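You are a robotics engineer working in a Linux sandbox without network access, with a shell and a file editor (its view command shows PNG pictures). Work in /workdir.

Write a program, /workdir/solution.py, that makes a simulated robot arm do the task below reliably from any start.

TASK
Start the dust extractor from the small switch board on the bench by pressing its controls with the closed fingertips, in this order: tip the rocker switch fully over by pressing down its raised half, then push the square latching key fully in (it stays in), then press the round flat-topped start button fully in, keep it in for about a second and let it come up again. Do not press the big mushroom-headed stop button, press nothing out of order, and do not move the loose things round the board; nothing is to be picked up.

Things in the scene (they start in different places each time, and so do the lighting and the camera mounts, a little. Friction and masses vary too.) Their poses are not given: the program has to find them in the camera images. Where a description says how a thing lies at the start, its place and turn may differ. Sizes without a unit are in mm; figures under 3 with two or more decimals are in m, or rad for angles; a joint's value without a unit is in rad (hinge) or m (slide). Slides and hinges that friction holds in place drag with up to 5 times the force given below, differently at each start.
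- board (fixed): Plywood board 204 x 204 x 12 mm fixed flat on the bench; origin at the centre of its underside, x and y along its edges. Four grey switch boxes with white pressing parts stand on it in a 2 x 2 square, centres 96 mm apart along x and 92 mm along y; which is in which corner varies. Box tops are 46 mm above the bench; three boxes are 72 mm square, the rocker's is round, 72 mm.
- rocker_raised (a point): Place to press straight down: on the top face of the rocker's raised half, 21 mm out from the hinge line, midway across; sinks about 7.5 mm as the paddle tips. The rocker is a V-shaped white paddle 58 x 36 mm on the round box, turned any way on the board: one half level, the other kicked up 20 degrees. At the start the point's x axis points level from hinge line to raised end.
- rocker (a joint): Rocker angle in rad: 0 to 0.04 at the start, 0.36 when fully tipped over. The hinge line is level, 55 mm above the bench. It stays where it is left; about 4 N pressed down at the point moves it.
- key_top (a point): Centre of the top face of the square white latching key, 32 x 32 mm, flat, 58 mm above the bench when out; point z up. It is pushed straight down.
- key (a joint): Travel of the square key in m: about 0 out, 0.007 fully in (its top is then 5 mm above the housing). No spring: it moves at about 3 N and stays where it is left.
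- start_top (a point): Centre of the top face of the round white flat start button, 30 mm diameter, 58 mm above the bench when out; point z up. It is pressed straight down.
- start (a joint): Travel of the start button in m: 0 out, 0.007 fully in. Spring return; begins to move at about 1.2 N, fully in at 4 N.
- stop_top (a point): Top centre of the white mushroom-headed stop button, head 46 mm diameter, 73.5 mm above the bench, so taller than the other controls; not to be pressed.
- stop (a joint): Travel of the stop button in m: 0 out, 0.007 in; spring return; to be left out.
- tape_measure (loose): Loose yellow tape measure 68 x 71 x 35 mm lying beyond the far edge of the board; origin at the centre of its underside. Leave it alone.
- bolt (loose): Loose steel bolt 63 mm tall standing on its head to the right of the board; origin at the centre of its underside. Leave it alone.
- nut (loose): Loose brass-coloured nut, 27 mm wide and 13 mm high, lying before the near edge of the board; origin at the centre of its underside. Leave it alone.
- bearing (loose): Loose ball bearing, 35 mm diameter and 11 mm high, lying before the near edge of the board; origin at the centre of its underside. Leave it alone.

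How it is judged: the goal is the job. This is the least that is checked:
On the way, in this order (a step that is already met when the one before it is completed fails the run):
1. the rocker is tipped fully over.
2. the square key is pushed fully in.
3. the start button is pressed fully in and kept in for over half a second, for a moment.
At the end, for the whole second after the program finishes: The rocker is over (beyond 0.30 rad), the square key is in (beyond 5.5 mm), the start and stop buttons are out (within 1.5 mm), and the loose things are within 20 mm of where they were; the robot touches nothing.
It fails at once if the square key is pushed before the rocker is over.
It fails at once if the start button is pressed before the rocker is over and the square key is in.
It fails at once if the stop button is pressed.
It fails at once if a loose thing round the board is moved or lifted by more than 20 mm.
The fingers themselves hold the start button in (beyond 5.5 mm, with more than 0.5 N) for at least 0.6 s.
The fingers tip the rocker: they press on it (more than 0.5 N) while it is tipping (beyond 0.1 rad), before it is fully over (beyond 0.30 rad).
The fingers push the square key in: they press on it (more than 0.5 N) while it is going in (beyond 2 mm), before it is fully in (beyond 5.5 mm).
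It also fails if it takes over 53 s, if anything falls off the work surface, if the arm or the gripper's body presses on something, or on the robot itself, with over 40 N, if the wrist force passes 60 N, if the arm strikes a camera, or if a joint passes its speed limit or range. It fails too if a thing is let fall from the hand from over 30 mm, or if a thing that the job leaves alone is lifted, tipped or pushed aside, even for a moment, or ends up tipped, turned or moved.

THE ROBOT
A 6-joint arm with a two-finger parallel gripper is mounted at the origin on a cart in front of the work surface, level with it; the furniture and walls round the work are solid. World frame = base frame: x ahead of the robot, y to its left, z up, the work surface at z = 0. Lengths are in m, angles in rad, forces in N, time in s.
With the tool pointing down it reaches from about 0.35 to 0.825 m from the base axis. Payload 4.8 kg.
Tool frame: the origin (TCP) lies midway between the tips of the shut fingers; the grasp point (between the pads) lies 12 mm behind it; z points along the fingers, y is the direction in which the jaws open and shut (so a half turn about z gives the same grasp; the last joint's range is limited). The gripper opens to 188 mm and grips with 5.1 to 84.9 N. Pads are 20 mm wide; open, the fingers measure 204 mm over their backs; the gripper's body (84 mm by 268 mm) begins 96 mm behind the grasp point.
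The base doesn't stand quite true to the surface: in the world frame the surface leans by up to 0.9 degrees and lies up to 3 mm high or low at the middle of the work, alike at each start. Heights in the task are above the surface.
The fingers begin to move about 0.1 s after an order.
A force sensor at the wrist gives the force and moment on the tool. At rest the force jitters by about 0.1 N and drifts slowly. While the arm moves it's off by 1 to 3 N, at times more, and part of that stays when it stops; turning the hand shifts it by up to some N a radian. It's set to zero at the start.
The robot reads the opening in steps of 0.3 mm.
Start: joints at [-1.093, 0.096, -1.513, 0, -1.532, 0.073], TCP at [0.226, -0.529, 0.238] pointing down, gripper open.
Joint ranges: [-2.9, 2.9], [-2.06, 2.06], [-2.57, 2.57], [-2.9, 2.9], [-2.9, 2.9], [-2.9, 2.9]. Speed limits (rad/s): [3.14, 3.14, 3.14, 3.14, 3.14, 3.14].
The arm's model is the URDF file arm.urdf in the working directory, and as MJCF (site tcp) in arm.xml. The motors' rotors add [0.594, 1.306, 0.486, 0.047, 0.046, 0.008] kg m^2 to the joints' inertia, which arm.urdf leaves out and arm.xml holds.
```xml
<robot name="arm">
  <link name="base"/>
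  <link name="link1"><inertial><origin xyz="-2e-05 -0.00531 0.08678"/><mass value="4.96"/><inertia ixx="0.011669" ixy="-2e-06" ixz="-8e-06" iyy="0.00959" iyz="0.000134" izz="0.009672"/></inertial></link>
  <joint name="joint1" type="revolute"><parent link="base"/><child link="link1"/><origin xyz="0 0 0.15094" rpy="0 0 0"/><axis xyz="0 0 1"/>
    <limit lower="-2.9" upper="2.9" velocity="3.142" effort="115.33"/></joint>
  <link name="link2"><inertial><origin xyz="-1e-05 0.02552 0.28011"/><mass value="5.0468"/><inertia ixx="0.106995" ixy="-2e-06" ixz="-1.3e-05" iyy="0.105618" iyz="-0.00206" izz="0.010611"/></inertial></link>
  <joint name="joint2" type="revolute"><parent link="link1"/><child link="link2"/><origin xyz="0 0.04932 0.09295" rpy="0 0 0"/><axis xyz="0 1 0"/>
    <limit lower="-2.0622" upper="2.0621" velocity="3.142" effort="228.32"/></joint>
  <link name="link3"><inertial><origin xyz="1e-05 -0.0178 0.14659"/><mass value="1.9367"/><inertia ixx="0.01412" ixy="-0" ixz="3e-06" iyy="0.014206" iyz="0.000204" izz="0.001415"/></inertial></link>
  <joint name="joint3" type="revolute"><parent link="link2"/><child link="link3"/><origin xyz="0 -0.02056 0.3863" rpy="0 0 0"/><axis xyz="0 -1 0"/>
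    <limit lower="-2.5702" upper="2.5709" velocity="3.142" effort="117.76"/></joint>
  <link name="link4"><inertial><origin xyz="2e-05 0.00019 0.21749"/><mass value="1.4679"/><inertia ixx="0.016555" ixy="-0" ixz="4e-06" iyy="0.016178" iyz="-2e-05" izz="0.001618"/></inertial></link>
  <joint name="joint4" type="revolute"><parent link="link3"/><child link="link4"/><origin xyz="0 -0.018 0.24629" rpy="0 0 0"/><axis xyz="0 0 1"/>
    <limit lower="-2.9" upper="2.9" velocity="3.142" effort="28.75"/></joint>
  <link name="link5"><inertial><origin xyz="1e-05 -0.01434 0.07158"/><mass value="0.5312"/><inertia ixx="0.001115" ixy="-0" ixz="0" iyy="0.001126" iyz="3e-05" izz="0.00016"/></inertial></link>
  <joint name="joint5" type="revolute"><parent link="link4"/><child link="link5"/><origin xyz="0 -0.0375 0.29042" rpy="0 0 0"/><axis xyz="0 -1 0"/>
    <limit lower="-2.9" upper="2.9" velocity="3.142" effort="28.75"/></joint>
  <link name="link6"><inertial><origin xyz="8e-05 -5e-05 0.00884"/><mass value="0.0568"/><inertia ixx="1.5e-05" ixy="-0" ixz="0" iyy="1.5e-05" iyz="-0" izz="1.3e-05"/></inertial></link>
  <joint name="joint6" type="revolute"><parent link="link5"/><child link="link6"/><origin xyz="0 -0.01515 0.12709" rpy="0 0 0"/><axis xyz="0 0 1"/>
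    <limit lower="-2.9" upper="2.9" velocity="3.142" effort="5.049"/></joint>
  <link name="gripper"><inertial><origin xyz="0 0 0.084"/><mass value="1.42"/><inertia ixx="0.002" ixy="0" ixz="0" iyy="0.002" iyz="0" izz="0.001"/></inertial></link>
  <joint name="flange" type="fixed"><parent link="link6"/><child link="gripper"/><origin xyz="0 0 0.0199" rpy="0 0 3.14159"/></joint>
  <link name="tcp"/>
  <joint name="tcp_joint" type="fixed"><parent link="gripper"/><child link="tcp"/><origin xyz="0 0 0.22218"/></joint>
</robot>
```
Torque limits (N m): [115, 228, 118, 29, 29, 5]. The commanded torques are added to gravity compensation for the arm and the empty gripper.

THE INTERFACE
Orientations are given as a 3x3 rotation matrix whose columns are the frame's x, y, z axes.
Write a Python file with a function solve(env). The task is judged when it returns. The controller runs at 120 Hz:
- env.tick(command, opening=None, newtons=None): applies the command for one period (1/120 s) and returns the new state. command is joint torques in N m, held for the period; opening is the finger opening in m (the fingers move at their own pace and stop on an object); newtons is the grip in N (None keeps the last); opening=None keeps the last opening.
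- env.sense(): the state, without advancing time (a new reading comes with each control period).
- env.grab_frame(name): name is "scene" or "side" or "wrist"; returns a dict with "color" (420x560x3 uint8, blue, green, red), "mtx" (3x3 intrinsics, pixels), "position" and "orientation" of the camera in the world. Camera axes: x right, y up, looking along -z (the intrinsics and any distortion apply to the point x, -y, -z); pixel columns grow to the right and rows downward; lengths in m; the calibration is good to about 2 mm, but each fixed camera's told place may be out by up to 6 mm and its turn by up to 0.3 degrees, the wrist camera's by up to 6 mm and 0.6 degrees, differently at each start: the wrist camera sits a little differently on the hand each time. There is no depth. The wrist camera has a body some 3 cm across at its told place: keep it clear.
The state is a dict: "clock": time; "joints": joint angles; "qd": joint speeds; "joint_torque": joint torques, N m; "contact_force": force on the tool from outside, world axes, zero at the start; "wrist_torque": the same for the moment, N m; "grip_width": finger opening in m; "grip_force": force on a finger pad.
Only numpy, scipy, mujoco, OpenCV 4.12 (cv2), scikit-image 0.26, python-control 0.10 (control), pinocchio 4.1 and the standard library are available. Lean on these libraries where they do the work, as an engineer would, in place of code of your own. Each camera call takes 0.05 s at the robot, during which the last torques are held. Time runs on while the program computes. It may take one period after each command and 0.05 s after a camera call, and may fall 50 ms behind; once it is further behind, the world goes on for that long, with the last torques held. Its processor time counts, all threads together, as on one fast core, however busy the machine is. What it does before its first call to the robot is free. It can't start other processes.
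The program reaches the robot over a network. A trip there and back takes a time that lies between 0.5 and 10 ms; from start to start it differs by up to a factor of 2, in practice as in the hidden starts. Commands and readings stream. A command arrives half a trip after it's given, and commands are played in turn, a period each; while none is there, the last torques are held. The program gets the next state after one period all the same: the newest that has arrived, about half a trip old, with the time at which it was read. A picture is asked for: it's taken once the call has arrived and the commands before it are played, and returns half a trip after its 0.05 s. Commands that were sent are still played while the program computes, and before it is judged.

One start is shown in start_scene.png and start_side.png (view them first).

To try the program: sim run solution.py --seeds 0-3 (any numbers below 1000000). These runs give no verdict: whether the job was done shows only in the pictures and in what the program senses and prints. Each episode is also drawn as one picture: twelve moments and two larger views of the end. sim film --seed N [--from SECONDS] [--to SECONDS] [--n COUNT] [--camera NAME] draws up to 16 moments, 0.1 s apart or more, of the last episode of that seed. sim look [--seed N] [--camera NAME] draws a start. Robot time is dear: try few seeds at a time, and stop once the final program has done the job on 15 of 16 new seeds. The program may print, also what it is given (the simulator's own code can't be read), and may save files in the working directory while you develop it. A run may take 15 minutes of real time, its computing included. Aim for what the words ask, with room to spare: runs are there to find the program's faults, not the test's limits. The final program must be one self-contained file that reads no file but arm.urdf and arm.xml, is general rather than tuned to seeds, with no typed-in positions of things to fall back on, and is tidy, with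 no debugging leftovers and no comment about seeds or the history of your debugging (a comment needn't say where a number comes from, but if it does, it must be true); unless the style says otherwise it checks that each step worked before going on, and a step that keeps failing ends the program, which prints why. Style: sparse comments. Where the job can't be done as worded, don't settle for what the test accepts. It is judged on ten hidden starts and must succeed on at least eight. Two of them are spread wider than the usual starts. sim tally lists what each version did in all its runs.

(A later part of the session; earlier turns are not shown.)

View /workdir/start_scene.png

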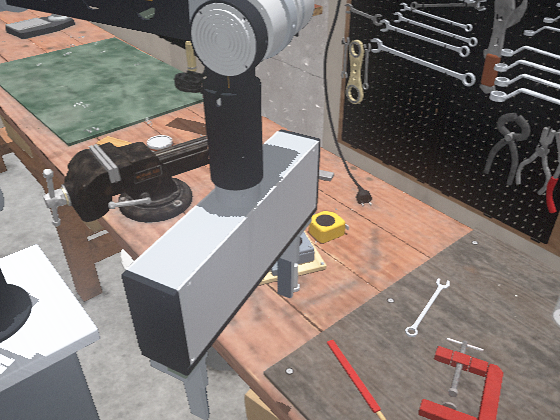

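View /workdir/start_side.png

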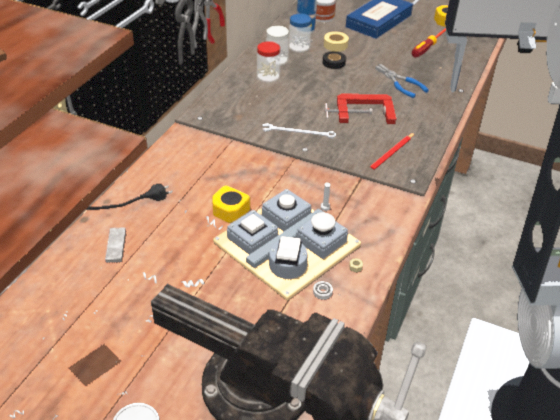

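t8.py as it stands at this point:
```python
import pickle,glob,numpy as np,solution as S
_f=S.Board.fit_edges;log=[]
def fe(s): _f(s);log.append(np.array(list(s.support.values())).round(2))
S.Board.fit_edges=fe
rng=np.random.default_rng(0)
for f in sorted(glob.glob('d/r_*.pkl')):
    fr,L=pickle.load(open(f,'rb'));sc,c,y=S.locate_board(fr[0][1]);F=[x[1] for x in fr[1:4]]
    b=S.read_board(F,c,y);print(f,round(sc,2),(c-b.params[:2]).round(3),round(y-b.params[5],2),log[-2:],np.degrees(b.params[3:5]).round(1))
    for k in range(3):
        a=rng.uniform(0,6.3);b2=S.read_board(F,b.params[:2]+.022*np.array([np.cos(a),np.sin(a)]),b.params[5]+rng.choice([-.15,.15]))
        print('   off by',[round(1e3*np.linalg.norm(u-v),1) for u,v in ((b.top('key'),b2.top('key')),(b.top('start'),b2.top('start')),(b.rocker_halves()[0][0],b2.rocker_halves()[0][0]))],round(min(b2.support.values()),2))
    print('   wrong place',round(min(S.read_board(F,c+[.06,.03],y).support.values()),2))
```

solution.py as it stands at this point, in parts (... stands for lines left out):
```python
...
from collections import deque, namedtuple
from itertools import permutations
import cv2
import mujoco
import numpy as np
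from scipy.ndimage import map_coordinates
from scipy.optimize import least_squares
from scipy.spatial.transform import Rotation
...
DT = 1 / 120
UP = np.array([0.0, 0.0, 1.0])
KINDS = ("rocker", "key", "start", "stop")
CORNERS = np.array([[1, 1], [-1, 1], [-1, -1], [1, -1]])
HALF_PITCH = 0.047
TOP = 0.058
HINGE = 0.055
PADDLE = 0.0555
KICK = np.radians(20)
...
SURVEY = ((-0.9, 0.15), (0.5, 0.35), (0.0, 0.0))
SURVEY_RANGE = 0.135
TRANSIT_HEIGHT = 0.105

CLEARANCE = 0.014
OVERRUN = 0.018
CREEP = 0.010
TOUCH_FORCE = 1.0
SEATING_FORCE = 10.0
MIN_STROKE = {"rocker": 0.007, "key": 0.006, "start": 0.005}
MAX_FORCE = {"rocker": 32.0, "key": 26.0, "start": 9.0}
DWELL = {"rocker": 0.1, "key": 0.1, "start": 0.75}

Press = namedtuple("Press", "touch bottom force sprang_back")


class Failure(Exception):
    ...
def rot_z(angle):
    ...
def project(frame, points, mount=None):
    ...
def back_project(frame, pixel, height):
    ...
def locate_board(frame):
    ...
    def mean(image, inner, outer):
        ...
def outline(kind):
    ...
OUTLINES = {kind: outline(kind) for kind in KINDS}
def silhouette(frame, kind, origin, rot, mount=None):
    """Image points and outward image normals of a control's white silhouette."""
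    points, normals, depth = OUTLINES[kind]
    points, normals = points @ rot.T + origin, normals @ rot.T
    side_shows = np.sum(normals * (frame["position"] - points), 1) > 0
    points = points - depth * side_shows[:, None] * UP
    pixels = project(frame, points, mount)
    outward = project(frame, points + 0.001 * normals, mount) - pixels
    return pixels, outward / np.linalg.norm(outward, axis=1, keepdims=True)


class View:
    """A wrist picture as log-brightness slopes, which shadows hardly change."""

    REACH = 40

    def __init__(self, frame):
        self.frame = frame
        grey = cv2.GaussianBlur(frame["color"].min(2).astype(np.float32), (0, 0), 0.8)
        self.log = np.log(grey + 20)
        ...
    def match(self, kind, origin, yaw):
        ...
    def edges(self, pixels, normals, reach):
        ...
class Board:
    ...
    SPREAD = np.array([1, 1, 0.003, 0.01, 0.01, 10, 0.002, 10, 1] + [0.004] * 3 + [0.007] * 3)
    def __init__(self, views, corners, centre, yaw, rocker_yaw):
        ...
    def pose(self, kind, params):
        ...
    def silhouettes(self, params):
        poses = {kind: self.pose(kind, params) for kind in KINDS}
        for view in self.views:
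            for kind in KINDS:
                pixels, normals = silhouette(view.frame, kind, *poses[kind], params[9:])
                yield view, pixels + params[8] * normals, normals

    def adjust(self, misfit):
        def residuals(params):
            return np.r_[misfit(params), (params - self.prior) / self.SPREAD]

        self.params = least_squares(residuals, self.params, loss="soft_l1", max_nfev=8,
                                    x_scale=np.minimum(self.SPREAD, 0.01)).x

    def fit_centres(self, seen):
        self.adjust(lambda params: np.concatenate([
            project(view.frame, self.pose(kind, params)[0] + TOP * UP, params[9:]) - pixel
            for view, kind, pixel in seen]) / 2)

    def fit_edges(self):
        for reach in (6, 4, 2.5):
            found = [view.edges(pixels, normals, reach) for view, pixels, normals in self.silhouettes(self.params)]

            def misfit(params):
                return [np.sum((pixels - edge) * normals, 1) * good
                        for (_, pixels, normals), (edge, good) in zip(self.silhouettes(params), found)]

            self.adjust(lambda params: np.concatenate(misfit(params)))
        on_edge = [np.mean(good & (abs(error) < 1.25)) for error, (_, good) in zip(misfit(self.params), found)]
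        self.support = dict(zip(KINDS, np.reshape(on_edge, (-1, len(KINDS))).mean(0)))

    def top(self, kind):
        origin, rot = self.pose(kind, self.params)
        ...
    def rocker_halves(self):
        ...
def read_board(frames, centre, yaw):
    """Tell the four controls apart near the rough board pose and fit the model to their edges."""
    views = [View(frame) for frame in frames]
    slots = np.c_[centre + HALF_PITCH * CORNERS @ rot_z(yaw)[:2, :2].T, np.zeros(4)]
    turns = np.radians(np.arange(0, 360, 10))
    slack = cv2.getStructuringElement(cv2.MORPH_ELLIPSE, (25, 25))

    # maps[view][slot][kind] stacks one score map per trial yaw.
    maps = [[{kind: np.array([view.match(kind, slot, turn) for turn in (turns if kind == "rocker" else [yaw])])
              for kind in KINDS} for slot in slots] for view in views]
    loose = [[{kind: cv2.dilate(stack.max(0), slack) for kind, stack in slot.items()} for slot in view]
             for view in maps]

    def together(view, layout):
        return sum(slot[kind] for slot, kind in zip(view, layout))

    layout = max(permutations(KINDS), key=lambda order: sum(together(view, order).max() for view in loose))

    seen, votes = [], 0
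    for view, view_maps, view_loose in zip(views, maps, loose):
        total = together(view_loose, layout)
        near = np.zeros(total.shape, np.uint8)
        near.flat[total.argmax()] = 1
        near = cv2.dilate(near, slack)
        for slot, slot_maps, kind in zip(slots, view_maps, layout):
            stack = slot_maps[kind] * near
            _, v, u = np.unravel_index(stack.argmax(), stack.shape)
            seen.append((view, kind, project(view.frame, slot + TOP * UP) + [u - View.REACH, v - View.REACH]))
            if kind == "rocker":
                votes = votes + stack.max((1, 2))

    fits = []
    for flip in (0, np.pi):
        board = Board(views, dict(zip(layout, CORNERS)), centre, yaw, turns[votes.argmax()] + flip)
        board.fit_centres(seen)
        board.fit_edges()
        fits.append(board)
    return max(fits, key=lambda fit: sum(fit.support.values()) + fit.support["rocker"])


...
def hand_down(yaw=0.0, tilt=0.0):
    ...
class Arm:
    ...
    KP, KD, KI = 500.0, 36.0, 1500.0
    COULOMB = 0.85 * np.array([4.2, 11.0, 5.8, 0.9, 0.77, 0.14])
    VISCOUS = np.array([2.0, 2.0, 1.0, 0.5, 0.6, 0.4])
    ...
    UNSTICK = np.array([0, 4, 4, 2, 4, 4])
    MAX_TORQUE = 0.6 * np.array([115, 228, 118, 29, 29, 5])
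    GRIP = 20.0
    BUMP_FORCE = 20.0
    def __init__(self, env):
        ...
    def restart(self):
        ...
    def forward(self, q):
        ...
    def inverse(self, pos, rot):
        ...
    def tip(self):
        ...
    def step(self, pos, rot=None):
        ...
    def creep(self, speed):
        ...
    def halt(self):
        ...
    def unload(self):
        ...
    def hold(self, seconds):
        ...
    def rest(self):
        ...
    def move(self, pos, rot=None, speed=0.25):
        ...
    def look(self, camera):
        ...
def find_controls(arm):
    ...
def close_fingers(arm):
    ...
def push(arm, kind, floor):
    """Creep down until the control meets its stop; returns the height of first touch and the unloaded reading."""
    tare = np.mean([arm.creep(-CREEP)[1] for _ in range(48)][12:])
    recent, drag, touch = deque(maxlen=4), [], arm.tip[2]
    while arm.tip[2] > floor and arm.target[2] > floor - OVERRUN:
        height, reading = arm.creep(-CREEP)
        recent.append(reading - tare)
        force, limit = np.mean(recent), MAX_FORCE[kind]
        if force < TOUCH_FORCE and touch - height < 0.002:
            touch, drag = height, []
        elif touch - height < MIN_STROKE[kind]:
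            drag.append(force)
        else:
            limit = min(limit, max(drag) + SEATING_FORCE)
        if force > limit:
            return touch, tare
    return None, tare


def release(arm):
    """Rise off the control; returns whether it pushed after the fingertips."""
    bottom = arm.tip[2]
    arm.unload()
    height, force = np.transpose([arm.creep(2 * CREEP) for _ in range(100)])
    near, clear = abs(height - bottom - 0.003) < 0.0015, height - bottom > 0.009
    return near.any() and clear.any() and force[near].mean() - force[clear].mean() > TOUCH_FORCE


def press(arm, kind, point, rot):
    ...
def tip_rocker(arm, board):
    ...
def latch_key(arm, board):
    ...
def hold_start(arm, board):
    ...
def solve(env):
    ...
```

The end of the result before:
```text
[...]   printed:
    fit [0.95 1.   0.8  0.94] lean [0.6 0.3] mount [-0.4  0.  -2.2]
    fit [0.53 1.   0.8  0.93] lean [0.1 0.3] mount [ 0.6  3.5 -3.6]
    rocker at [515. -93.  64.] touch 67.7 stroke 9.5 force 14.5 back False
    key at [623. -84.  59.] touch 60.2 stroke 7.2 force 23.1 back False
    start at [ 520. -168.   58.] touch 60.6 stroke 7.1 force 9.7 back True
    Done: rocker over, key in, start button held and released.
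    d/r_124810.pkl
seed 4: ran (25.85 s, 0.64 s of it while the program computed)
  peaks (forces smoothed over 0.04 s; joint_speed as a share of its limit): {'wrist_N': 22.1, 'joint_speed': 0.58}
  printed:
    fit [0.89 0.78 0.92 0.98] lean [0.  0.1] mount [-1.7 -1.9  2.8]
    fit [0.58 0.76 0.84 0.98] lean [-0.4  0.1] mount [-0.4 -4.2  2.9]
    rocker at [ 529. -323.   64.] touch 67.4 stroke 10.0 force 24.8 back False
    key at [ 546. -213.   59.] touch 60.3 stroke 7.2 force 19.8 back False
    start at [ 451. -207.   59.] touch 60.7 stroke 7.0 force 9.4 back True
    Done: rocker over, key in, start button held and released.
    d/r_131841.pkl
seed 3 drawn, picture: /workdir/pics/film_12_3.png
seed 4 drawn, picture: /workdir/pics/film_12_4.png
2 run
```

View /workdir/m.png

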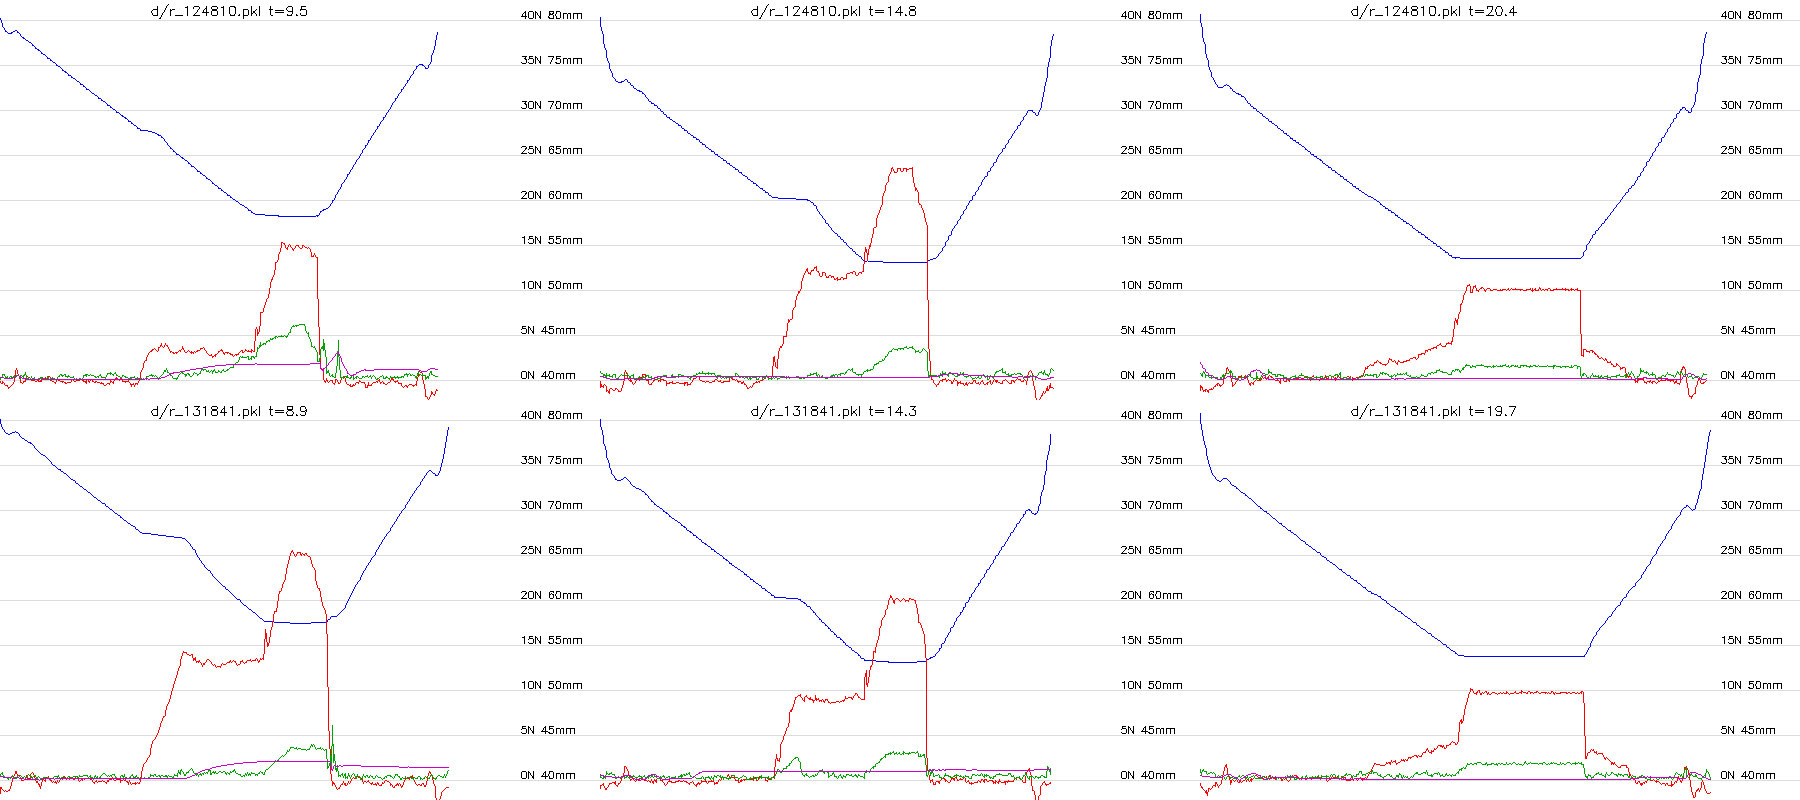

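```bash
cd /workdir; python3 - <<'E'
s=open('solution.py').read()
s=s.replace('REACH = 40','REACH = 56')
s=s.replace('def adjust(self, misfit):','def adjust(self, misfit, steps):').replace('max_nfev=8','max_nfev=steps')
s=s.replace('for view, kind, pixel in seen]) / 2)','for view, kind, pixel in seen]) / 2, 40)').replace('np.concatenate(misfit(params)))','np.concatenate(misfit(params)), 8)')
s=s.replace('for reach in (6, 4, 2.5):','for reach in (6, 4, 3, 2.5):')
s=s.replace('''    return max(fits, key=lambda fit: sum(fit.support.values()) + fit.support["rocker"])''','''    return max(fits, key=lambda fit: sum(fit.support.values()) + 2 * fit.support["rocker"])''')
open('solution.py','w').write(s)
E
sed -i 's/round(1e3\*np.linalg.norm(u-v),1)/round(float(1e3*np.linalg.norm(u-v)),1)/; s/round(min(b2.support.values()),2))/log[-2:])/' t8.py; OMP_NUM_THREADS=1 python3 t8.py
```

```text
d/r_124810.pkl 1.11 [-0.001 -0.011] -0.01 [array([0.95, 1.  , 0.8 , 0.94]), array([0.55, 1.  , 0.81, 0.94])] [0.6 0.3]
   off by [0.0, 0.0, 0.0] [array([0.95, 1.  , 0.8 , 0.95]), array([0.56, 1.  , 0.8 , 0.93])]
   off by [0.0, 0.0, 0.0] [array([0.95, 1.  , 0.8 , 0.94]), array([0.56, 1.  , 0.81, 0.94])]
   off by [0.1, 0.0, 0.0] [array([0.94, 1.  , 0.8 , 0.95]), array([0.56, 1.  , 0.81, 0.94])]
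   wrong place 0.07
d/r_131841.pkl 1.02 [-0.002 -0.003] -0.02 [array([0.89, 0.78, 0.91, 0.98]), array([0.56, 0.75, 0.86, 0.98])] [0.  0.1]
   off by [0.1, 0.1, 0.1] [array([0.88, 0.78, 0.94, 0.98]), array([0.55, 0.77, 0.92, 0.97])]
   off by [0.1, 0.1, 0.1] [array([0.89, 0.77, 0.93, 0.98]), array([0.55, 0.76, 0.88, 0.97])]
   off by [0.0, 0.0, 0.0] [array([0.89, 0.78, 0.91, 0.98]), array([0.56, 0.75, 0.86, 0.98])]
   wrong place 0.09
d/r_142820.pkl 1.13 [ 0.001 -0.006] 0.08 [array([0.79, 0.96, 0.95, 0.95]), array([0.58, 0.96, 0.97, 0.96])] [0.3 0.4]
   off by [0.0, 0.0, 0.1] [array([0.77, 0.96, 0.95, 0.95]), array([0.58, 0.96, 0.97, 0.96])]
   off by [0.1, 0.1, 0.1] [array([0.58, 0.96, 0.97, 0.96]), array([0.76, 0.96, 0.95, 0.95])]
   off by [0.1, 0.0, 0.1] [array([0.78, 0.96, 0.95, 0.96]), array([0.58, 0.96, 0.96, 0.95])]
   wrong place 0.02
d/r_147874.pkl 1.06 [0.007 0.01 ] -0.01 [array([0.91, 0.95, 0.95, 0.81]), array([0.73, 0.95, 0.95, 0.84])] [-0.2  0.1]
   off by [0.0, 0.0, 0.1] [array([0.74, 0.95, 0.95, 0.86]), array([0.91, 0.95, 0.95, 0.82])]
   off by [0.1, 0.1, 0.0] [array([0.91, 0.95, 0.95, 0.81]), array([0.73, 0.95, 0.95, 0.84])]
   off by [0.1, 0.0, 0.0] [array([0.91, 0.95, 0.95, 0.83]), array([0.74, 0.95, 0.95, 0.85])]
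   wrong place 0.07
```

```bash
cd /workdir; python3 - <<'E'
s=open('solution.py').read()
s=s.replace('if force < TOUCH_FORCE and touch - height < 0.002:','if force < TOUCH_FORCE:')
s=s.replace('TOUCH_FORCE = 1.0\n','TOUCH_FORCE = 1.4\nSPRING_FORCE = 1.0\n').replace('force[clear].mean() > TOUCH_FORCE','force[clear].mean() > SPRING_FORCE')
s=s.replace('"start": 0.005}','"start": 0.0045}').replace('> 0.55:','> 0.45:')
open('solution.py','w').write(s)
E
cat solution.py wrap.txt - > dev2.py <<'E'
_lb=locate_board;_n=[]
def locate_board(f):
    s,c,y=_lb(f);_n.append(1);print('locate',s,c,y)
    return (s,c+[.03,-.07],y) if len(_n)==1 else (s,c,y)
_rh=Board.rocker_halves
Board.rocker_halves=lambda s:_rh(s)[::-1]
E
sim run dev2.py --seeds 5; cat solution.py
```

```text
seed 5: ran (38.48 s, 2.17 s of it while the program computed)
  peaks (forces smoothed over 0.04 s; joint_speed as a share of its limit): {'wrist_N': 28.44, 'joint_speed': 0.51}
  printed:
    locate 1.0942801 [ 0.577 -0.139] -0.3665191429188092
    fit [0.22 0.24 0.18 0.12] lean [ 0.  -1.3] mount [  9.9 -28.4  11. ]
    fit [0.23 0.24 0.16 0.1 ] lean [-0.1 -0.7] mount [ 13.  -28.7  13.2]
    locate 1.2385211 [ 0.568 -0.139] -0.4014257279586958
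    locate 1.118926 [ 0.577 -0.142] -0.3665191429188092
    fit [0.7  0.95 0.93 0.8 ] lean [0.5 0.6] mount [-2.  -4.5  0.1]
    fit [0.86 0.93 0.93 0.82] lean [0.4 0.2] mount [-1.8 -4.2  0.1]
    rocker at [ 530. -166.   64.] touch 58.5 stroke 0.5 force 20.8 back False
    rocker at [ 488. -162.   64.] touch 68.6 stroke 10.4 force 19.5 back False
    key at [ 599. -198.   58.] touch 59.8 stroke 6.9 force 21.2 back False
    start at [ 631. -112.   58.] touch 60.1 stroke 7.0 force 9.6 back True
    Done: rocker over, key in, start button held and released.
    d/r_153704.pkl
seed 5 drawn, picture: /workdir/pics/film_13_5.png
1 run
"""Start the dust extractor: tip the rocker, latch the key, hold the start button."""
from collections import deque, namedtuple
from itertools import permutations

import cv2
import mujoco
import numpy as np
from scipy.ndimage import map_coordinates
from scipy.optimize import least_squares
from scipy.spatial.transform import Rotation

cv2.setNumThreads(1)

DT = 1 / 120
UP = np.array([0.0, 0.0, 1.0])

KINDS = ("rocker", "key", "start", "stop")
CORNERS = np.array([[1, 1], [-1, 1], [-1, -1], [1, -1]])
HALF_PITCH = 0.047
TOP = 0.058
HINGE = 0.055
PADDLE = 0.0555
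KICK = np.radians(20)

# Hand yaw and tilt for each wrist picture; the hand's far end stays clear of the shelves.
SURVEY = ((-0.9, 0.15), (0.5, 0.35), (0.0, 0.0))
SURVEY_RANGE = 0.135
TRANSIT_HEIGHT = 0.105

CLEARANCE = 0.014
OVERRUN = 0.018
CREEP = 0.010
TOUCH_FORCE = 1.4
SPRING_FORCE = 1.0
SEATING_FORCE = 10.0
MIN_STROKE = {"rocker": 0.007, "key": 0.006, "start": 0.0045}
MAX_FORCE = {"rocker": 32.0, "key": 26.0, "start": 9.0}
DWELL = {"rocker": 0.1, "key": 0.1, "start": 0.75}

Press = namedtuple("Press", "touch bottom force sprang_back")


class Failure(Exception):
    pass


def rot_z(angle):
    c, s = np.cos(angle), np.sin(angle)
    return np.array([[c, -s, 0], [s, c, 0], [0, 0, 1]])


# ---------------------------------------------------------------- vision

def project(frame, points, mount=None):
    """Pixels of world points; mount corrects the camera's pose (shift, turn) in its own axes."""
    local = (points - frame["position"]) @ frame["orientation"]
    if mount is not None:
        local = (local - mount[:3]) @ cv2.Rodrigues(mount[3:])[0]
    pixels = (local * [1, -1, -1]) @ frame["mtx"].T
    return pixels[..., :2] / pixels[..., 2:]


def back_project(frame, pixel, height):
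    ray = frame["orientation"] @ (np.linalg.solve(frame["mtx"], [*pixel, 1]) * [1, -1, -1])
    return frame["position"] + ray * (height - frame["position"][2]) / ray[2]


def locate_board(frame):
    """Score, rough centre and yaw of the board: four white spots on grey, in a square, within reach."""
    cell = 0.003
    x, y = np.meshgrid(np.arange(0.25, 0.85, cell), np.arange(-0.55, 0.55, cell))
    pixels = project(frame, np.dstack([x, y, np.full_like(x, TOP)])).astype(np.float32)
    plan = cv2.remap(frame["color"], pixels, None, cv2.INTER_LINEAR).astype(np.float32) + 10
    light = np.log(plan.min(2))
    colour = np.log(plan.max(2)) - light
    radius = np.hypot(*np.mgrid[-12:13, -12:13]) * cell

    def mean(image, inner, outer):
        kernel = ((radius >= inner) & (radius <= outer)).astype(np.float32)
        return cv2.filter2D(image, -1, kernel / kernel.sum())

    contrast = mean(light, 0, 0.012) - mean(light, 0.024, 0.033)
    spot = np.tanh(contrast / 0.4) - 2.5 * mean(colour, 0, 0.024)
    best = (-np.inf,)
    for yaw in np.radians(np.arange(-45, 45, 2)):
        shifts = np.rint(CORNERS @ rot_z(yaw)[:2, :2].T * HALF_PITCH / cell).astype(int)
        spots = np.array([np.roll(spot, (-dy, -dx), (0, 1)) for dx, dy in shifts])
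        score = spots.mean(0) + 0.5 * spots.min(0)
        i = np.unravel_index(score.argmax(), score.shape)
        best = max(best, (score[i], x[i], y[i], yaw))
    return best[0], np.array(best[1:3]), best[3]


def outline(kind):
    """Rim points of a control about its box centre, their outward normals and the depth of its sides."""
    if kind in ("start", "stop"):
        radius, height, depth = (0.015, TOP, 0.0085) if kind == "start" else (0.0215, 0.069, 0.008)
        angles = np.arange(32) * np.pi / 16
        normals = np.c_[np.cos(angles), np.sin(angles), 0 * angles]
        return radius * normals + height * UP, normals, depth
    a, b, height, depth = (0.016, 0.016, TOP, 0.009) if kind == "key" else (0.029, 0.018, PADDLE, 0.0057)
    along, across = np.linspace(0.003 - a, a - 0.003, round(a / 0.002)), np.linspace(0.003 - b, b - 0.003, 8)
    rows = [(s * a, t, height, s, 0, 0) for s in (1, -1) for t in across]
    rows += [(t, s * b, height, 0, s, 0) for s in (1, -1) for t in along]
    points, normals = np.hsplit(np.array(rows), 2)
    if kind == "rocker":
        raised = points[:, 0] > 0
        points[raised, 0] /= np.cos(KICK)
        kick = Rotation.from_euler("y", -KICK).as_matrix()
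        points[raised] = (points[raised] - HINGE * UP) @ kick.T + HINGE * UP
        normals[raised] = normals[raised] @ kick.T
        depth += 0.25 * (points[:, 2:] - PADDLE)
    return points, normals, depth


OUTLINES = {kind: outline(kind) for kind in KINDS}


def silhouette(frame, kind, origin, rot, mount=None):
    """Image points and outward image normals of a control's white silhouette."""
    points, normals, depth = OUTLINES[kind]
    points, normals = points @ rot.T + origin, normals @ rot.T
    side_shows = np.sum(normals * (frame["position"] - points), 1) > 0
    points = points - depth * side_shows[:, None] * UP
    pixels = project(frame, points, mount)
    outward = project(frame, points + 0.001 * normals, mount) - pixels
    return pixels, outward / np.linalg.norm(outward, axis=1, keepdims=True)


class View:
    """A wrist picture as log-brightness slopes, which shadows hardly change."""

    REACH = 56

    def __init__(self, frame):
        self.frame = frame
        grey = cv2.GaussianBlur(frame["color"].min(2).astype(np.float32), (0, 0), 0.8)
        self.log = np.log(grey + 20)
        gy, gx = np.gradient(self.log)
        scale = 1 / np.sqrt(gx ** 2 + gy ** 2 + 0.08 ** 2)
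        self.pad = 2 * self.REACH
        self.gx, self.gy = (np.pad(g * scale, self.pad) for g in (gx, gy))

    def match(self, kind, origin, yaw):
        """How well the silhouette lies on bright-inside edges, for each image shift."""
        pixels, normals = silhouette(self.frame, kind, origin, rot_z(yaw))
        size = 2 * self.REACH + 1
        score = np.zeros((size, size), np.float32)
        corners = np.rint(pixels).astype(int) + self.pad - self.REACH
        for (u, v), (nx, ny) in zip(corners, normals.astype(np.float32)):
            if 0 <= u <= self.gx.shape[1] - size and 0 <= v <= self.gx.shape[0] - size:
                window = np.s_[v:v + size, u:u + size]
                score -= nx * self.gx[window] + ny * self.gy[window]
        return score / len(pixels)

    def edges(self, pixels, normals, reach):
        """The strongest bright-to-dark step along each normal, and whether there is one."""
        steps = np.arange(-reach - 0.5, reach + 0.6, 0.25)
        samples = pixels[:, None] + steps[:, None] * normals[:, None]
        profile = map_coordinates(self.log, [samples[..., 1], samples[..., 0]], order=1, mode="nearest")
        drop = profile[:, :-4] - profile[:, 4:]
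        return pixels + steps[2:-2][drop.argmax(1), None] * normals, drop.max(1) > 0.06


class Board:
    """Board pose, switch layout and rocker direction, fitted along with the wrist camera's mounting."""

    # Board x, y, z, two leans, yaw; pitch difference; rocker yaw; edge bias; camera shift and turn.
    SPREAD = np.array([1, 1, 0.003, 0.01, 0.01, 10, 0.002, 10, 1] + [0.004] * 3 + [0.007] * 3)

    def __init__(self, views, corners, centre, yaw, rocker_yaw):
        self.views, self.corners = views, corners
        self.prior = np.r_[centre, 0, 0, 0, yaw, 0, rocker_yaw, np.zeros(7)]
        self.params = self.prior.copy()

    def pose(self, kind, params):
        lean = cv2.Rodrigues(np.r_[params[3:5], 0])[0]
        rot = lean @ rot_z(params[5])
        offset = self.corners[kind] * (HALF_PITCH + params[6] * np.array([1, -1]))
        return params[:3] + rot[:, :2] @ offset, lean @ rot_z(params[7]) if kind == "rocker" else rot

    def silhouettes(self, params):
        poses = {kind: self.pose(kind, params) for kind in KINDS}
        for view in self.views:
            for kind in KINDS:
                pixels, normals = silhouette(view.frame, kind, *poses[kind], params[9:])
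                yield view, pixels + params[8] * normals, normals

    def adjust(self, misfit, steps):
        def residuals(params):
            return np.r_[misfit(params), (params - self.prior) / self.SPREAD]

        self.params = least_squares(residuals, self.params, loss="soft_l1", max_nfev=steps,
                                    x_scale=np.minimum(self.SPREAD, 0.01)).x

    def fit_centres(self, seen):
        self.adjust(lambda params: np.concatenate([
            project(view.frame, self.pose(kind, params)[0] + TOP * UP, params[9:]) - pixel
            for view, kind, pixel in seen]) / 2, 40)

    def fit_edges(self):
        for reach in (6, 4, 3, 2.5):
            found = [view.edges(pixels, normals, reach) for view, pixels, normals in self.silhouettes(self.params)]

            def misfit(params):
                return [np.sum((pixels - edge) * normals, 1) * good
                        for (_, pixels, normals), (edge, good) in zip(self.silhouettes(params), found)]

            self.adjust(lambda params: np.concatenate(misfit(params)), 8)
        on_edge = [np.mean(good & (abs(error) < 1.25)) for error, (_, good) in zip(misfit(self.params), found)]
        self.support = dict(zip(KINDS, np.reshape(on_edge, (-1, len(KINDS))).mean(0)))

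    def top(self, kind):
        origin, rot = self.pose(kind, self.params)
        return origin + TOP * rot[:, 2]

    def rocker_halves(self):
        """Press point and outward direction of each half, the one that looks raised first."""
        origin, rot = self.pose("rocker", self.params)
        return [(origin + rot @ [side * 0.021, 0, PADDLE + 0.021 * np.tan(KICK)], side * rot[:, 0])
                for side in (1, -1)]


def read_board(frames, centre, yaw):
    """Tell the four controls apart near the rough board pose and fit the model to their edges."""
    views = [View(frame) for frame in frames]
    slots = np.c_[centre + HALF_PITCH * CORNERS @ rot_z(yaw)[:2, :2].T, np.zeros(4)]
    turns = np.radians(np.arange(0, 360, 10))
    slack = cv2.getStructuringElement(cv2.MORPH_ELLIPSE, (25, 25))

    # maps[view][slot][kind] stacks one score map per trial yaw.
    maps = [[{kind: np.array([view.match(kind, slot, turn) for turn in (turns if kind == "rocker" else [yaw])])
              for kind in KINDS} for slot in slots] for view in views]
    loose = [[{kind: cv2.dilate(stack.max(0), slack) for kind, stack in slot.items()} for slot in view]
             for view in maps]

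    def together(view, layout):
        return sum(slot[kind] for slot, kind in zip(view, layout))

    layout = max(permutations(KINDS), key=lambda order: sum(together(view, order).max() for view in loose))

    seen, votes = [], 0
    for view, view_maps, view_loose in zip(views, maps, loose):
        total = together(view_loose, layout)
        near = np.zeros(total.shape, np.uint8)
        near.flat[total.argmax()] = 1
        near = cv2.dilate(near, slack)
        for slot, slot_maps, kind in zip(slots, view_maps, layout):
            stack = slot_maps[kind] * near
            _, v, u = np.unravel_index(stack.argmax(), stack.shape)
            seen.append((view, kind, project(view.frame, slot + TOP * UP) + [u - View.REACH, v - View.REACH]))
            if kind == "rocker":
                votes = votes + stack.max((1, 2))

    fits = []
    for flip in (0, np.pi):
        board = Board(views, dict(zip(layout, CORNERS)), centre, yaw, turns[votes.argmax()] + flip)
        board.fit_centres(seen)
        board.fit_edges()
        fits.append(board)
    return max(fits, key=lambda fit: sum(fit.support.values()) + 2 * fit.support["rocker"])


# ---------------------------------------------------------------- motion

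def hand_down(yaw=0.0, tilt=0.0):
    """Tool pointing down. At yaw 0 the wrist camera is on the robot's right; tilt leans the hand that way."""
    return Rotation.from_euler("xz", [tilt, yaw]).as_matrix() @ [[0, -1, 0], [-1, 0, 0], [0, 0, -1]]


class Arm:
    """Computed-torque joint servo with friction compensation, following tool poses."""

    KP, KD, KI = 500.0, 36.0, 1500.0
    COULOMB = 0.85 * np.array([4.2, 11.0, 5.8, 0.9, 0.77, 0.14])
    VISCOUS = np.array([2.0, 2.0, 1.0, 0.5, 0.6, 0.4])
    # Pushing the base joint through its friction on position error would make it hunt.
    UNSTICK = np.array([0, 4, 4, 2, 4, 4])
    MAX_TORQUE = 0.6 * np.array([115, 228, 118, 29, 29, 5])
    GRIP = 20.0
    BUMP_FORCE = 20.0

    def __init__(self, env):
        self.model = mujoco.MjModel.from_xml_path("arm.xml")
        self.model.opt.gravity[:] = 0
        self.data = mujoco.MjData(self.model)
        self.env = env
        self.opening = None
        self.state = env.sense()
        self.restart()

    def restart(self):
        """Take the measured pose as the reference."""
        self.q, self.qd, self.integral = np.array(self.state["joints"]), np.zeros(6), np.zeros(6)
        self.target, self.rot = self.forward(self.q)

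    def forward(self, q):
        self.data.qpos[:] = q
        mujoco.mj_kinematics(self.model, self.data)
        return self.data.site_xpos[0].copy(), self.data.site_xmat[0].reshape(3, 3).copy()

    def inverse(self, pos, rot):
        q, jac = self.q.copy(), np.zeros((6, 6))
        for _ in range(2):
            p, r = self.forward(q)
            mujoco.mj_comPos(self.model, self.data)
            mujoco.mj_jacSite(self.model, self.data, jac[:3], jac[3:], 0)
            q += np.linalg.solve(jac, np.r_[pos - p, cv2.Rodrigues(rot @ r.T)[0].ravel()])
        return q

    @property
    def tip(self):
        return self.forward(self.state["joints"])[0]

    def step(self, pos, rot=None):
        self.target, self.rot = pos, self.rot if rot is None else rot
        q = self.inverse(self.target, self.rot)
        qd = (q - self.q) / DT
        error = self.q - self.state["joints"]
        self.integral += self.KI * error * DT
        self.data.qpos[:], self.data.qvel[:] = self.q, qd
        self.data.qacc[:] = (np.clip((qd - self.qd) / DT, -10, 10) + self.KP * error
                             + self.KD * (self.qd - self.state["qd"]) + self.integral)
        mujoco.mj_inverse(self.model, self.data)
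        friction = self.COULOMB * np.tanh((qd + self.UNSTICK * error) / 0.008) + self.VISCOUS * qd
        self.q, self.qd = q, qd
        torque = np.clip(self.data.qfrc_inverse + friction, -self.MAX_TORQUE, self.MAX_TORQUE)
        self.state = self.env.tick(torque, opening=self.opening, newtons=self.GRIP)

    def creep(self, speed):
        """One period of vertical motion; returns the tip's height and the upward force."""
        self.step(self.target + speed * DT * UP)
        return self.tip[2], self.state["contact_force"][2]

    def halt(self):
        """Stop advancing at the present height, so that the contact force stops growing."""
        self.target = np.r_[self.target[:2], self.tip[2]]
        self.q, self.qd = self.inverse(self.target, self.rot), np.zeros(6)

    def unload(self):
        """Let the contact force fade before leaving a surface."""
        integral = self.integral
        self.restart()
        for share in np.linspace(1, 0, 24):
            self.integral = share * integral
            self.step(self.target)

    def hold(self, seconds):
        for _ in range(round(seconds / DT)):
            self.step(self.target)

    def rest(self):
        """Leave the arm on gravity compensation and joint friction, so that it stays put during long pauses."""
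        for _ in range(4):
            self.state = self.env.tick(np.zeros(6))
        self.restart()

    def move(self, pos, rot=None, speed=0.25):
        start, start_rot = self.target, self.rot
        turn = Rotation.from_matrix((start_rot if rot is None else rot) @ start_rot.T).as_rotvec()
        seconds = 0.45 + max(np.linalg.norm(pos - start) / speed, np.linalg.norm(turn) / 1.0)
        for t in np.linspace(0, 1, round(seconds / DT)):
            s = t ** 3 * (10 - 15 * t + 6 * t * t)
            self.step(start + s * (pos - start), cv2.Rodrigues(s * turn)[0] @ start_rot)
            if np.linalg.norm(self.state["contact_force"]) > self.BUMP_FORCE:
                self.rest()
                raise Failure("the hand met something on its way")

    def look(self, camera):
        self.hold(0.2)
        self.rest()
        return self.env.grab_frame(camera)


# ---------------------------------------------------------------- the job

def find_controls(arm):
    sightings = [arm.look("side")]
    for _ in range(2):
        _, centre, yaw = max(map(locate_board, sightings), key=lambda found: found[0])
        frames = []
        for angles in SURVEY:
            rot = hand_down(*angles)
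            arm.move(np.r_[centre, TOP] - SURVEY_RANGE * rot[:, 2], rot)
            frames.append(arm.look("wrist"))
        board = read_board(frames, centre, yaw)
        if min(board.support.values()) > 0.45:
            return board
        sightings = [arm.look("scene"), frames[-1]]
    raise Failure("the four controls could not be made out in the pictures")


def close_fingers(arm):
    arm.opening = 0.0
    for _ in range(30):
        arm.hold(0.1)
        if arm.state["grip_width"] < 0.002:
            return
    raise Failure("the fingers did not close")


def push(arm, kind, floor):
    """Creep down until the control meets its stop; returns the height of first touch and the unloaded reading."""
    tare = np.mean([arm.creep(-CREEP)[1] for _ in range(48)][12:])
    recent, drag, touch = deque(maxlen=4), [], arm.tip[2]
    while arm.tip[2] > floor and arm.target[2] > floor - OVERRUN:
        height, reading = arm.creep(-CREEP)
        recent.append(reading - tare)
        force, limit = np.mean(recent), MAX_FORCE[kind]
        if force < TOUCH_FORCE:
            touch, drag = height, []
        elif touch - height < MIN_STROKE[kind]:
            drag.append(force)
        else:
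            limit = min(limit, max(drag) + SEATING_FORCE)
        if force > limit:
            return touch, tare
    return None, tare


def release(arm):
    """Rise off the control; returns whether it pushed after the fingertips."""
    bottom = arm.tip[2]
    arm.unload()
    height, force = np.transpose([arm.creep(2 * CREEP) for _ in range(100)])
    near, clear = abs(height - bottom - 0.003) < 0.0015, height - bottom > 0.009
    return near.any() and clear.any() and force[near].mean() - force[clear].mean() > SPRING_FORCE


def press(arm, kind, point, rot):
    """Press straight down at the point and lift off again."""
    above = np.r_[point[:2], TRANSIT_HEIGHT]
    arm.move(above, rot)
    arm.move(point + CLEARANCE * UP)
    touch, tare = push(arm, kind, point[2] - OVERRUN)
    arm.halt()
    held = [arm.creep(0.0) for _ in range(round(DWELL[kind] / DT))]
    bottom, force = np.max(held, 0)[0], np.percentile(held, 5, 0)[1] - tare
    sprang_back = release(arm)
    arm.move(above)
    if touch is None:
        raise Failure(f"the fingertips met no stop where the {kind} control should be")
    return Press(touch, bottom, force, sprang_back)


def tip_rocker(arm, board):
    for point, outward in board.rocker_halves():
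        # Leaning a little keeps the fingertips' outer edge on the paddle, for leverage right to the stop.
        rot = cv2.Rodrigues(0.04 * np.cross(UP, outward))[0] @ hand_down()
        first = press(arm, "rocker", point, rot)
        stroke = first.touch - first.bottom
        if 0.003 < stroke < MIN_STROKE["rocker"]:
            stroke = first.touch - press(arm, "rocker", point, rot).bottom
        if stroke >= MIN_STROKE["rocker"]:
            return
        if stroke > 0.003:
            raise Failure("the rocker stuck part of the way over")
    raise Failure("neither half of the rocker gave way")


def latch_key(arm, board):
    top = -np.inf
    for _ in range(2):
        result = press(arm, "key", board.top("key"), hand_down())
        top = max(top, result.touch)
        if top - result.bottom >= MIN_STROKE["key"] and not result.sprang_back:
            return
    raise Failure("the key did not go fully in and stay there")


def hold_start(arm, board):
    for _ in range(2):
        result = press(arm, "start", board.top("start"), hand_down())
        if result.touch - result.bottom >= MIN_STROKE["start"] and result.force > 4.5:
            if not result.sprang_back:
                raise Failure("the start button was not felt to come up again")
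            return
    raise Failure("the start button could not be held fully in")


def solve(env):
    arm = Arm(env)
    try:
        board = find_controls(arm)
        close_fingers(arm)
        tip_rocker(arm, board)
        latch_key(arm, board)
        hold_start(arm, board)
        print("Done: rocker over, key in, start button held and released.")
    except Failure as failure:
        print(f"Stopped: {failure}.")
    arm.hold(0.2)
    arm.rest()
```

```bash
cd /workdir; python3 - <<'E'
s=open('solution.py').read()
a=s.index('def back_project');b=s.index('def locate_board');s=s[:a]+s[b:]
s=s.replace('''    return Press(touch''','''    if touch - bottom > MAX_STROKE:
        raise Failure(f"the fingertips slid off the {kind} control")
    print(f"{kind}: sank {1000 * (touch - bottom):.1f} mm, held with {force:.0f} N")
    return Press(touch''')
s=s.replace('MAX_FORCE = {','MAX_STROKE = 0.014\nMAX_FORCE = {')
s=s.replace('TOP = 0.058\n','TOP = 0.058\n')
s=s.replace('''        if 0.003 < stroke < MIN''','''        moved = stroke > 0.003
        if moved and stroke < MIN''').replace('        if stroke > 0.003:\n','        if moved:\n')
open('solution.py','w').write(s)
E
sim run solution.py --seeds 200-207
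```

```text
seed 200: ran (26.77 s, 0.88 s of it while the program computed)
  peaks (forces smoothed over 0.04 s; joint_speed as a share of its limit): {'wrist_N': 22.02, 'joint_speed': 0.53}
  printed:
    rocker: sank 9.6 mm, held with 25 N
    key: sank 6.9 mm, held with 23 N
    start: sank 5.7 mm, held with 9 N
    Done: rocker over, key in, start button held and released.
seed 201: ran (26.6 s, 1.03 s of it while the program computed)
  peaks (forces smoothed over 0.04 s; joint_speed as a share of its limit): {'wrist_N': 17.82, 'joint_speed': 0.55}
  printed:
    rocker: sank 9.8 mm, held with 19 N
    key: sank 7.2 mm, held with 21 N
    start: sank 6.9 mm, held with 9 N
    Done: rocker over, key in, start button held and released.
seed 202: ran (26.38 s, 0.98 s of it while the program computed)
  peaks (forces smoothed over 0.04 s; joint_speed as a share of its limit): {'wrist_N': 19.65, 'joint_speed': 0.55}
  printed:
    rocker: sank 9.8 mm, held with 20 N
    key: sank 7.2 mm, held with 22 N
    start: sank 5.0 mm, held with 9 N
    Done: rocker over, key in, start button held and released.
seed 203: ran (26.56 s, 0.93 s of it while the program computed)
  peaks (forces smoothed over 0.04 s; joint_speed as a share of its limit): {'wrist_N': 19.29, 'joint_speed': 0.58}
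  printed:
    rocker: sank 10.2 mm, held with 22 N
    key: sank 6.7 mm, held with 18 N
    start: sank 6.6 mm, held with 9 N
    Done: rocker over, key in, start button held and released.
seed 204: ran (27.13 s, 1.17 s of it while the program computed)
  peaks (forces smoothed over 0.04 s; joint_speed as a share of its limit): {'wrist_N': 22.25, 'joint_speed': 0.54}
  printed:
    rocker: sank 9.5 mm, held with 25 N
    key: sank 7.2 mm, held with 22 N
    start: sank 6.1 mm, held with 9 N
    Done: rocker over, key in, start button held and released.
seed 205: ran (26.03 s, 0.63 s of it while the program computed)
  peaks (forces smoothed over 0.04 s; joint_speed as a share of its limit): {'wrist_N': 17.93, 'joint_speed': 0.56}
  printed:
    rocker: sank 10.3 mm, held with 19 N
    key: sank 7.0 mm, held with 19 N
    start: sank 5.0 mm, held with 10 N
    Done: rocker over, key in, start button held and released.
seed 206: ran (26.42 s, 0.75 s of it while the program computed)
  peaks (forces smoothed over 0.04 s; joint_speed as a share of its limit): {'wrist_N': 25.74, 'joint_speed': 0.52}
  printed:
    rocker: sank 9.6 mm, held with 27 N
    key: sank 7.1 mm, held with 15 N
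    start: sank 6.0 mm, held with 10 N
    Done: rocker over, key in, start button held and released.
seed 207: ran (26.43 s, 1.14 s of it while the program computed)
  peaks (forces smoothed over 0.04 s; joint_speed as a share of its limit): {'wrist_N': 16.55, 'joint_speed': 0.52}
  printed:
    rocker: sank 10.0 mm, held with 19 N
    key: sank 6.9 mm, held with 17 N
    start: sank 6.9 mm, held with 9 N
    Done: rocker over, key in, start button held and released.
seed 200 drawn, picture: /workdir/pics/film_21_200.png
seed 201 drawn, picture: /workdir/pics/film_21_201.png
seed 202 drawn, picture: /workdir/pics/film_21_202.png
seed 203 drawn, picture: /workdir/pics/film_21_203.png
seed 204 drawn, picture: /workdir/pics/film_21_204.png
seed 205 drawn, picture: /workdir/pics/film_21_205.png
seed 206 drawn, picture: /workdir/pics/film_21_206.png
seed 207 drawn, picture: /workdir/pics/film_21_207.png
8 run
```

```bash
cd /workdir; cat > ends.py <<'E'
import sys,cv2,numpy as np
T=[]
for f in sys.argv[1:]:
    im=cv2.imread(f)[675:];T.append(cv2.resize(np.hstack([im[:,:600],cv2.resize(im[110:380,730:1060],(550,450))]),None,fx=.8,fy=.8,interpolation=cv2.INTER_AREA))
cv2.imwrite('m.png',np.vstack([np.hstack(T[i:i+2]) for i in range(0,len(T),2)]))
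E
python3 ends.py pics/film_21_20*.png
sed -i 's/^TOUCH_FORCE = 1.4$/TOUCH_FORCE = {"rocker": 1.4, "key": 1.4, "start": 0.8}/; s/if force < TOUCH_FORCE:/if force < TOUCH_FORCE[kind]:/' solution.py; grep -n TOUCH_FORCE solution.py
```

View /workdir/m.png

```text
33:TOUCH_FORCE = {"rocker": 1.4, "key": 1.4, "start": 0.8}
406:        if force < TOUCH_FORCE[kind]:
```

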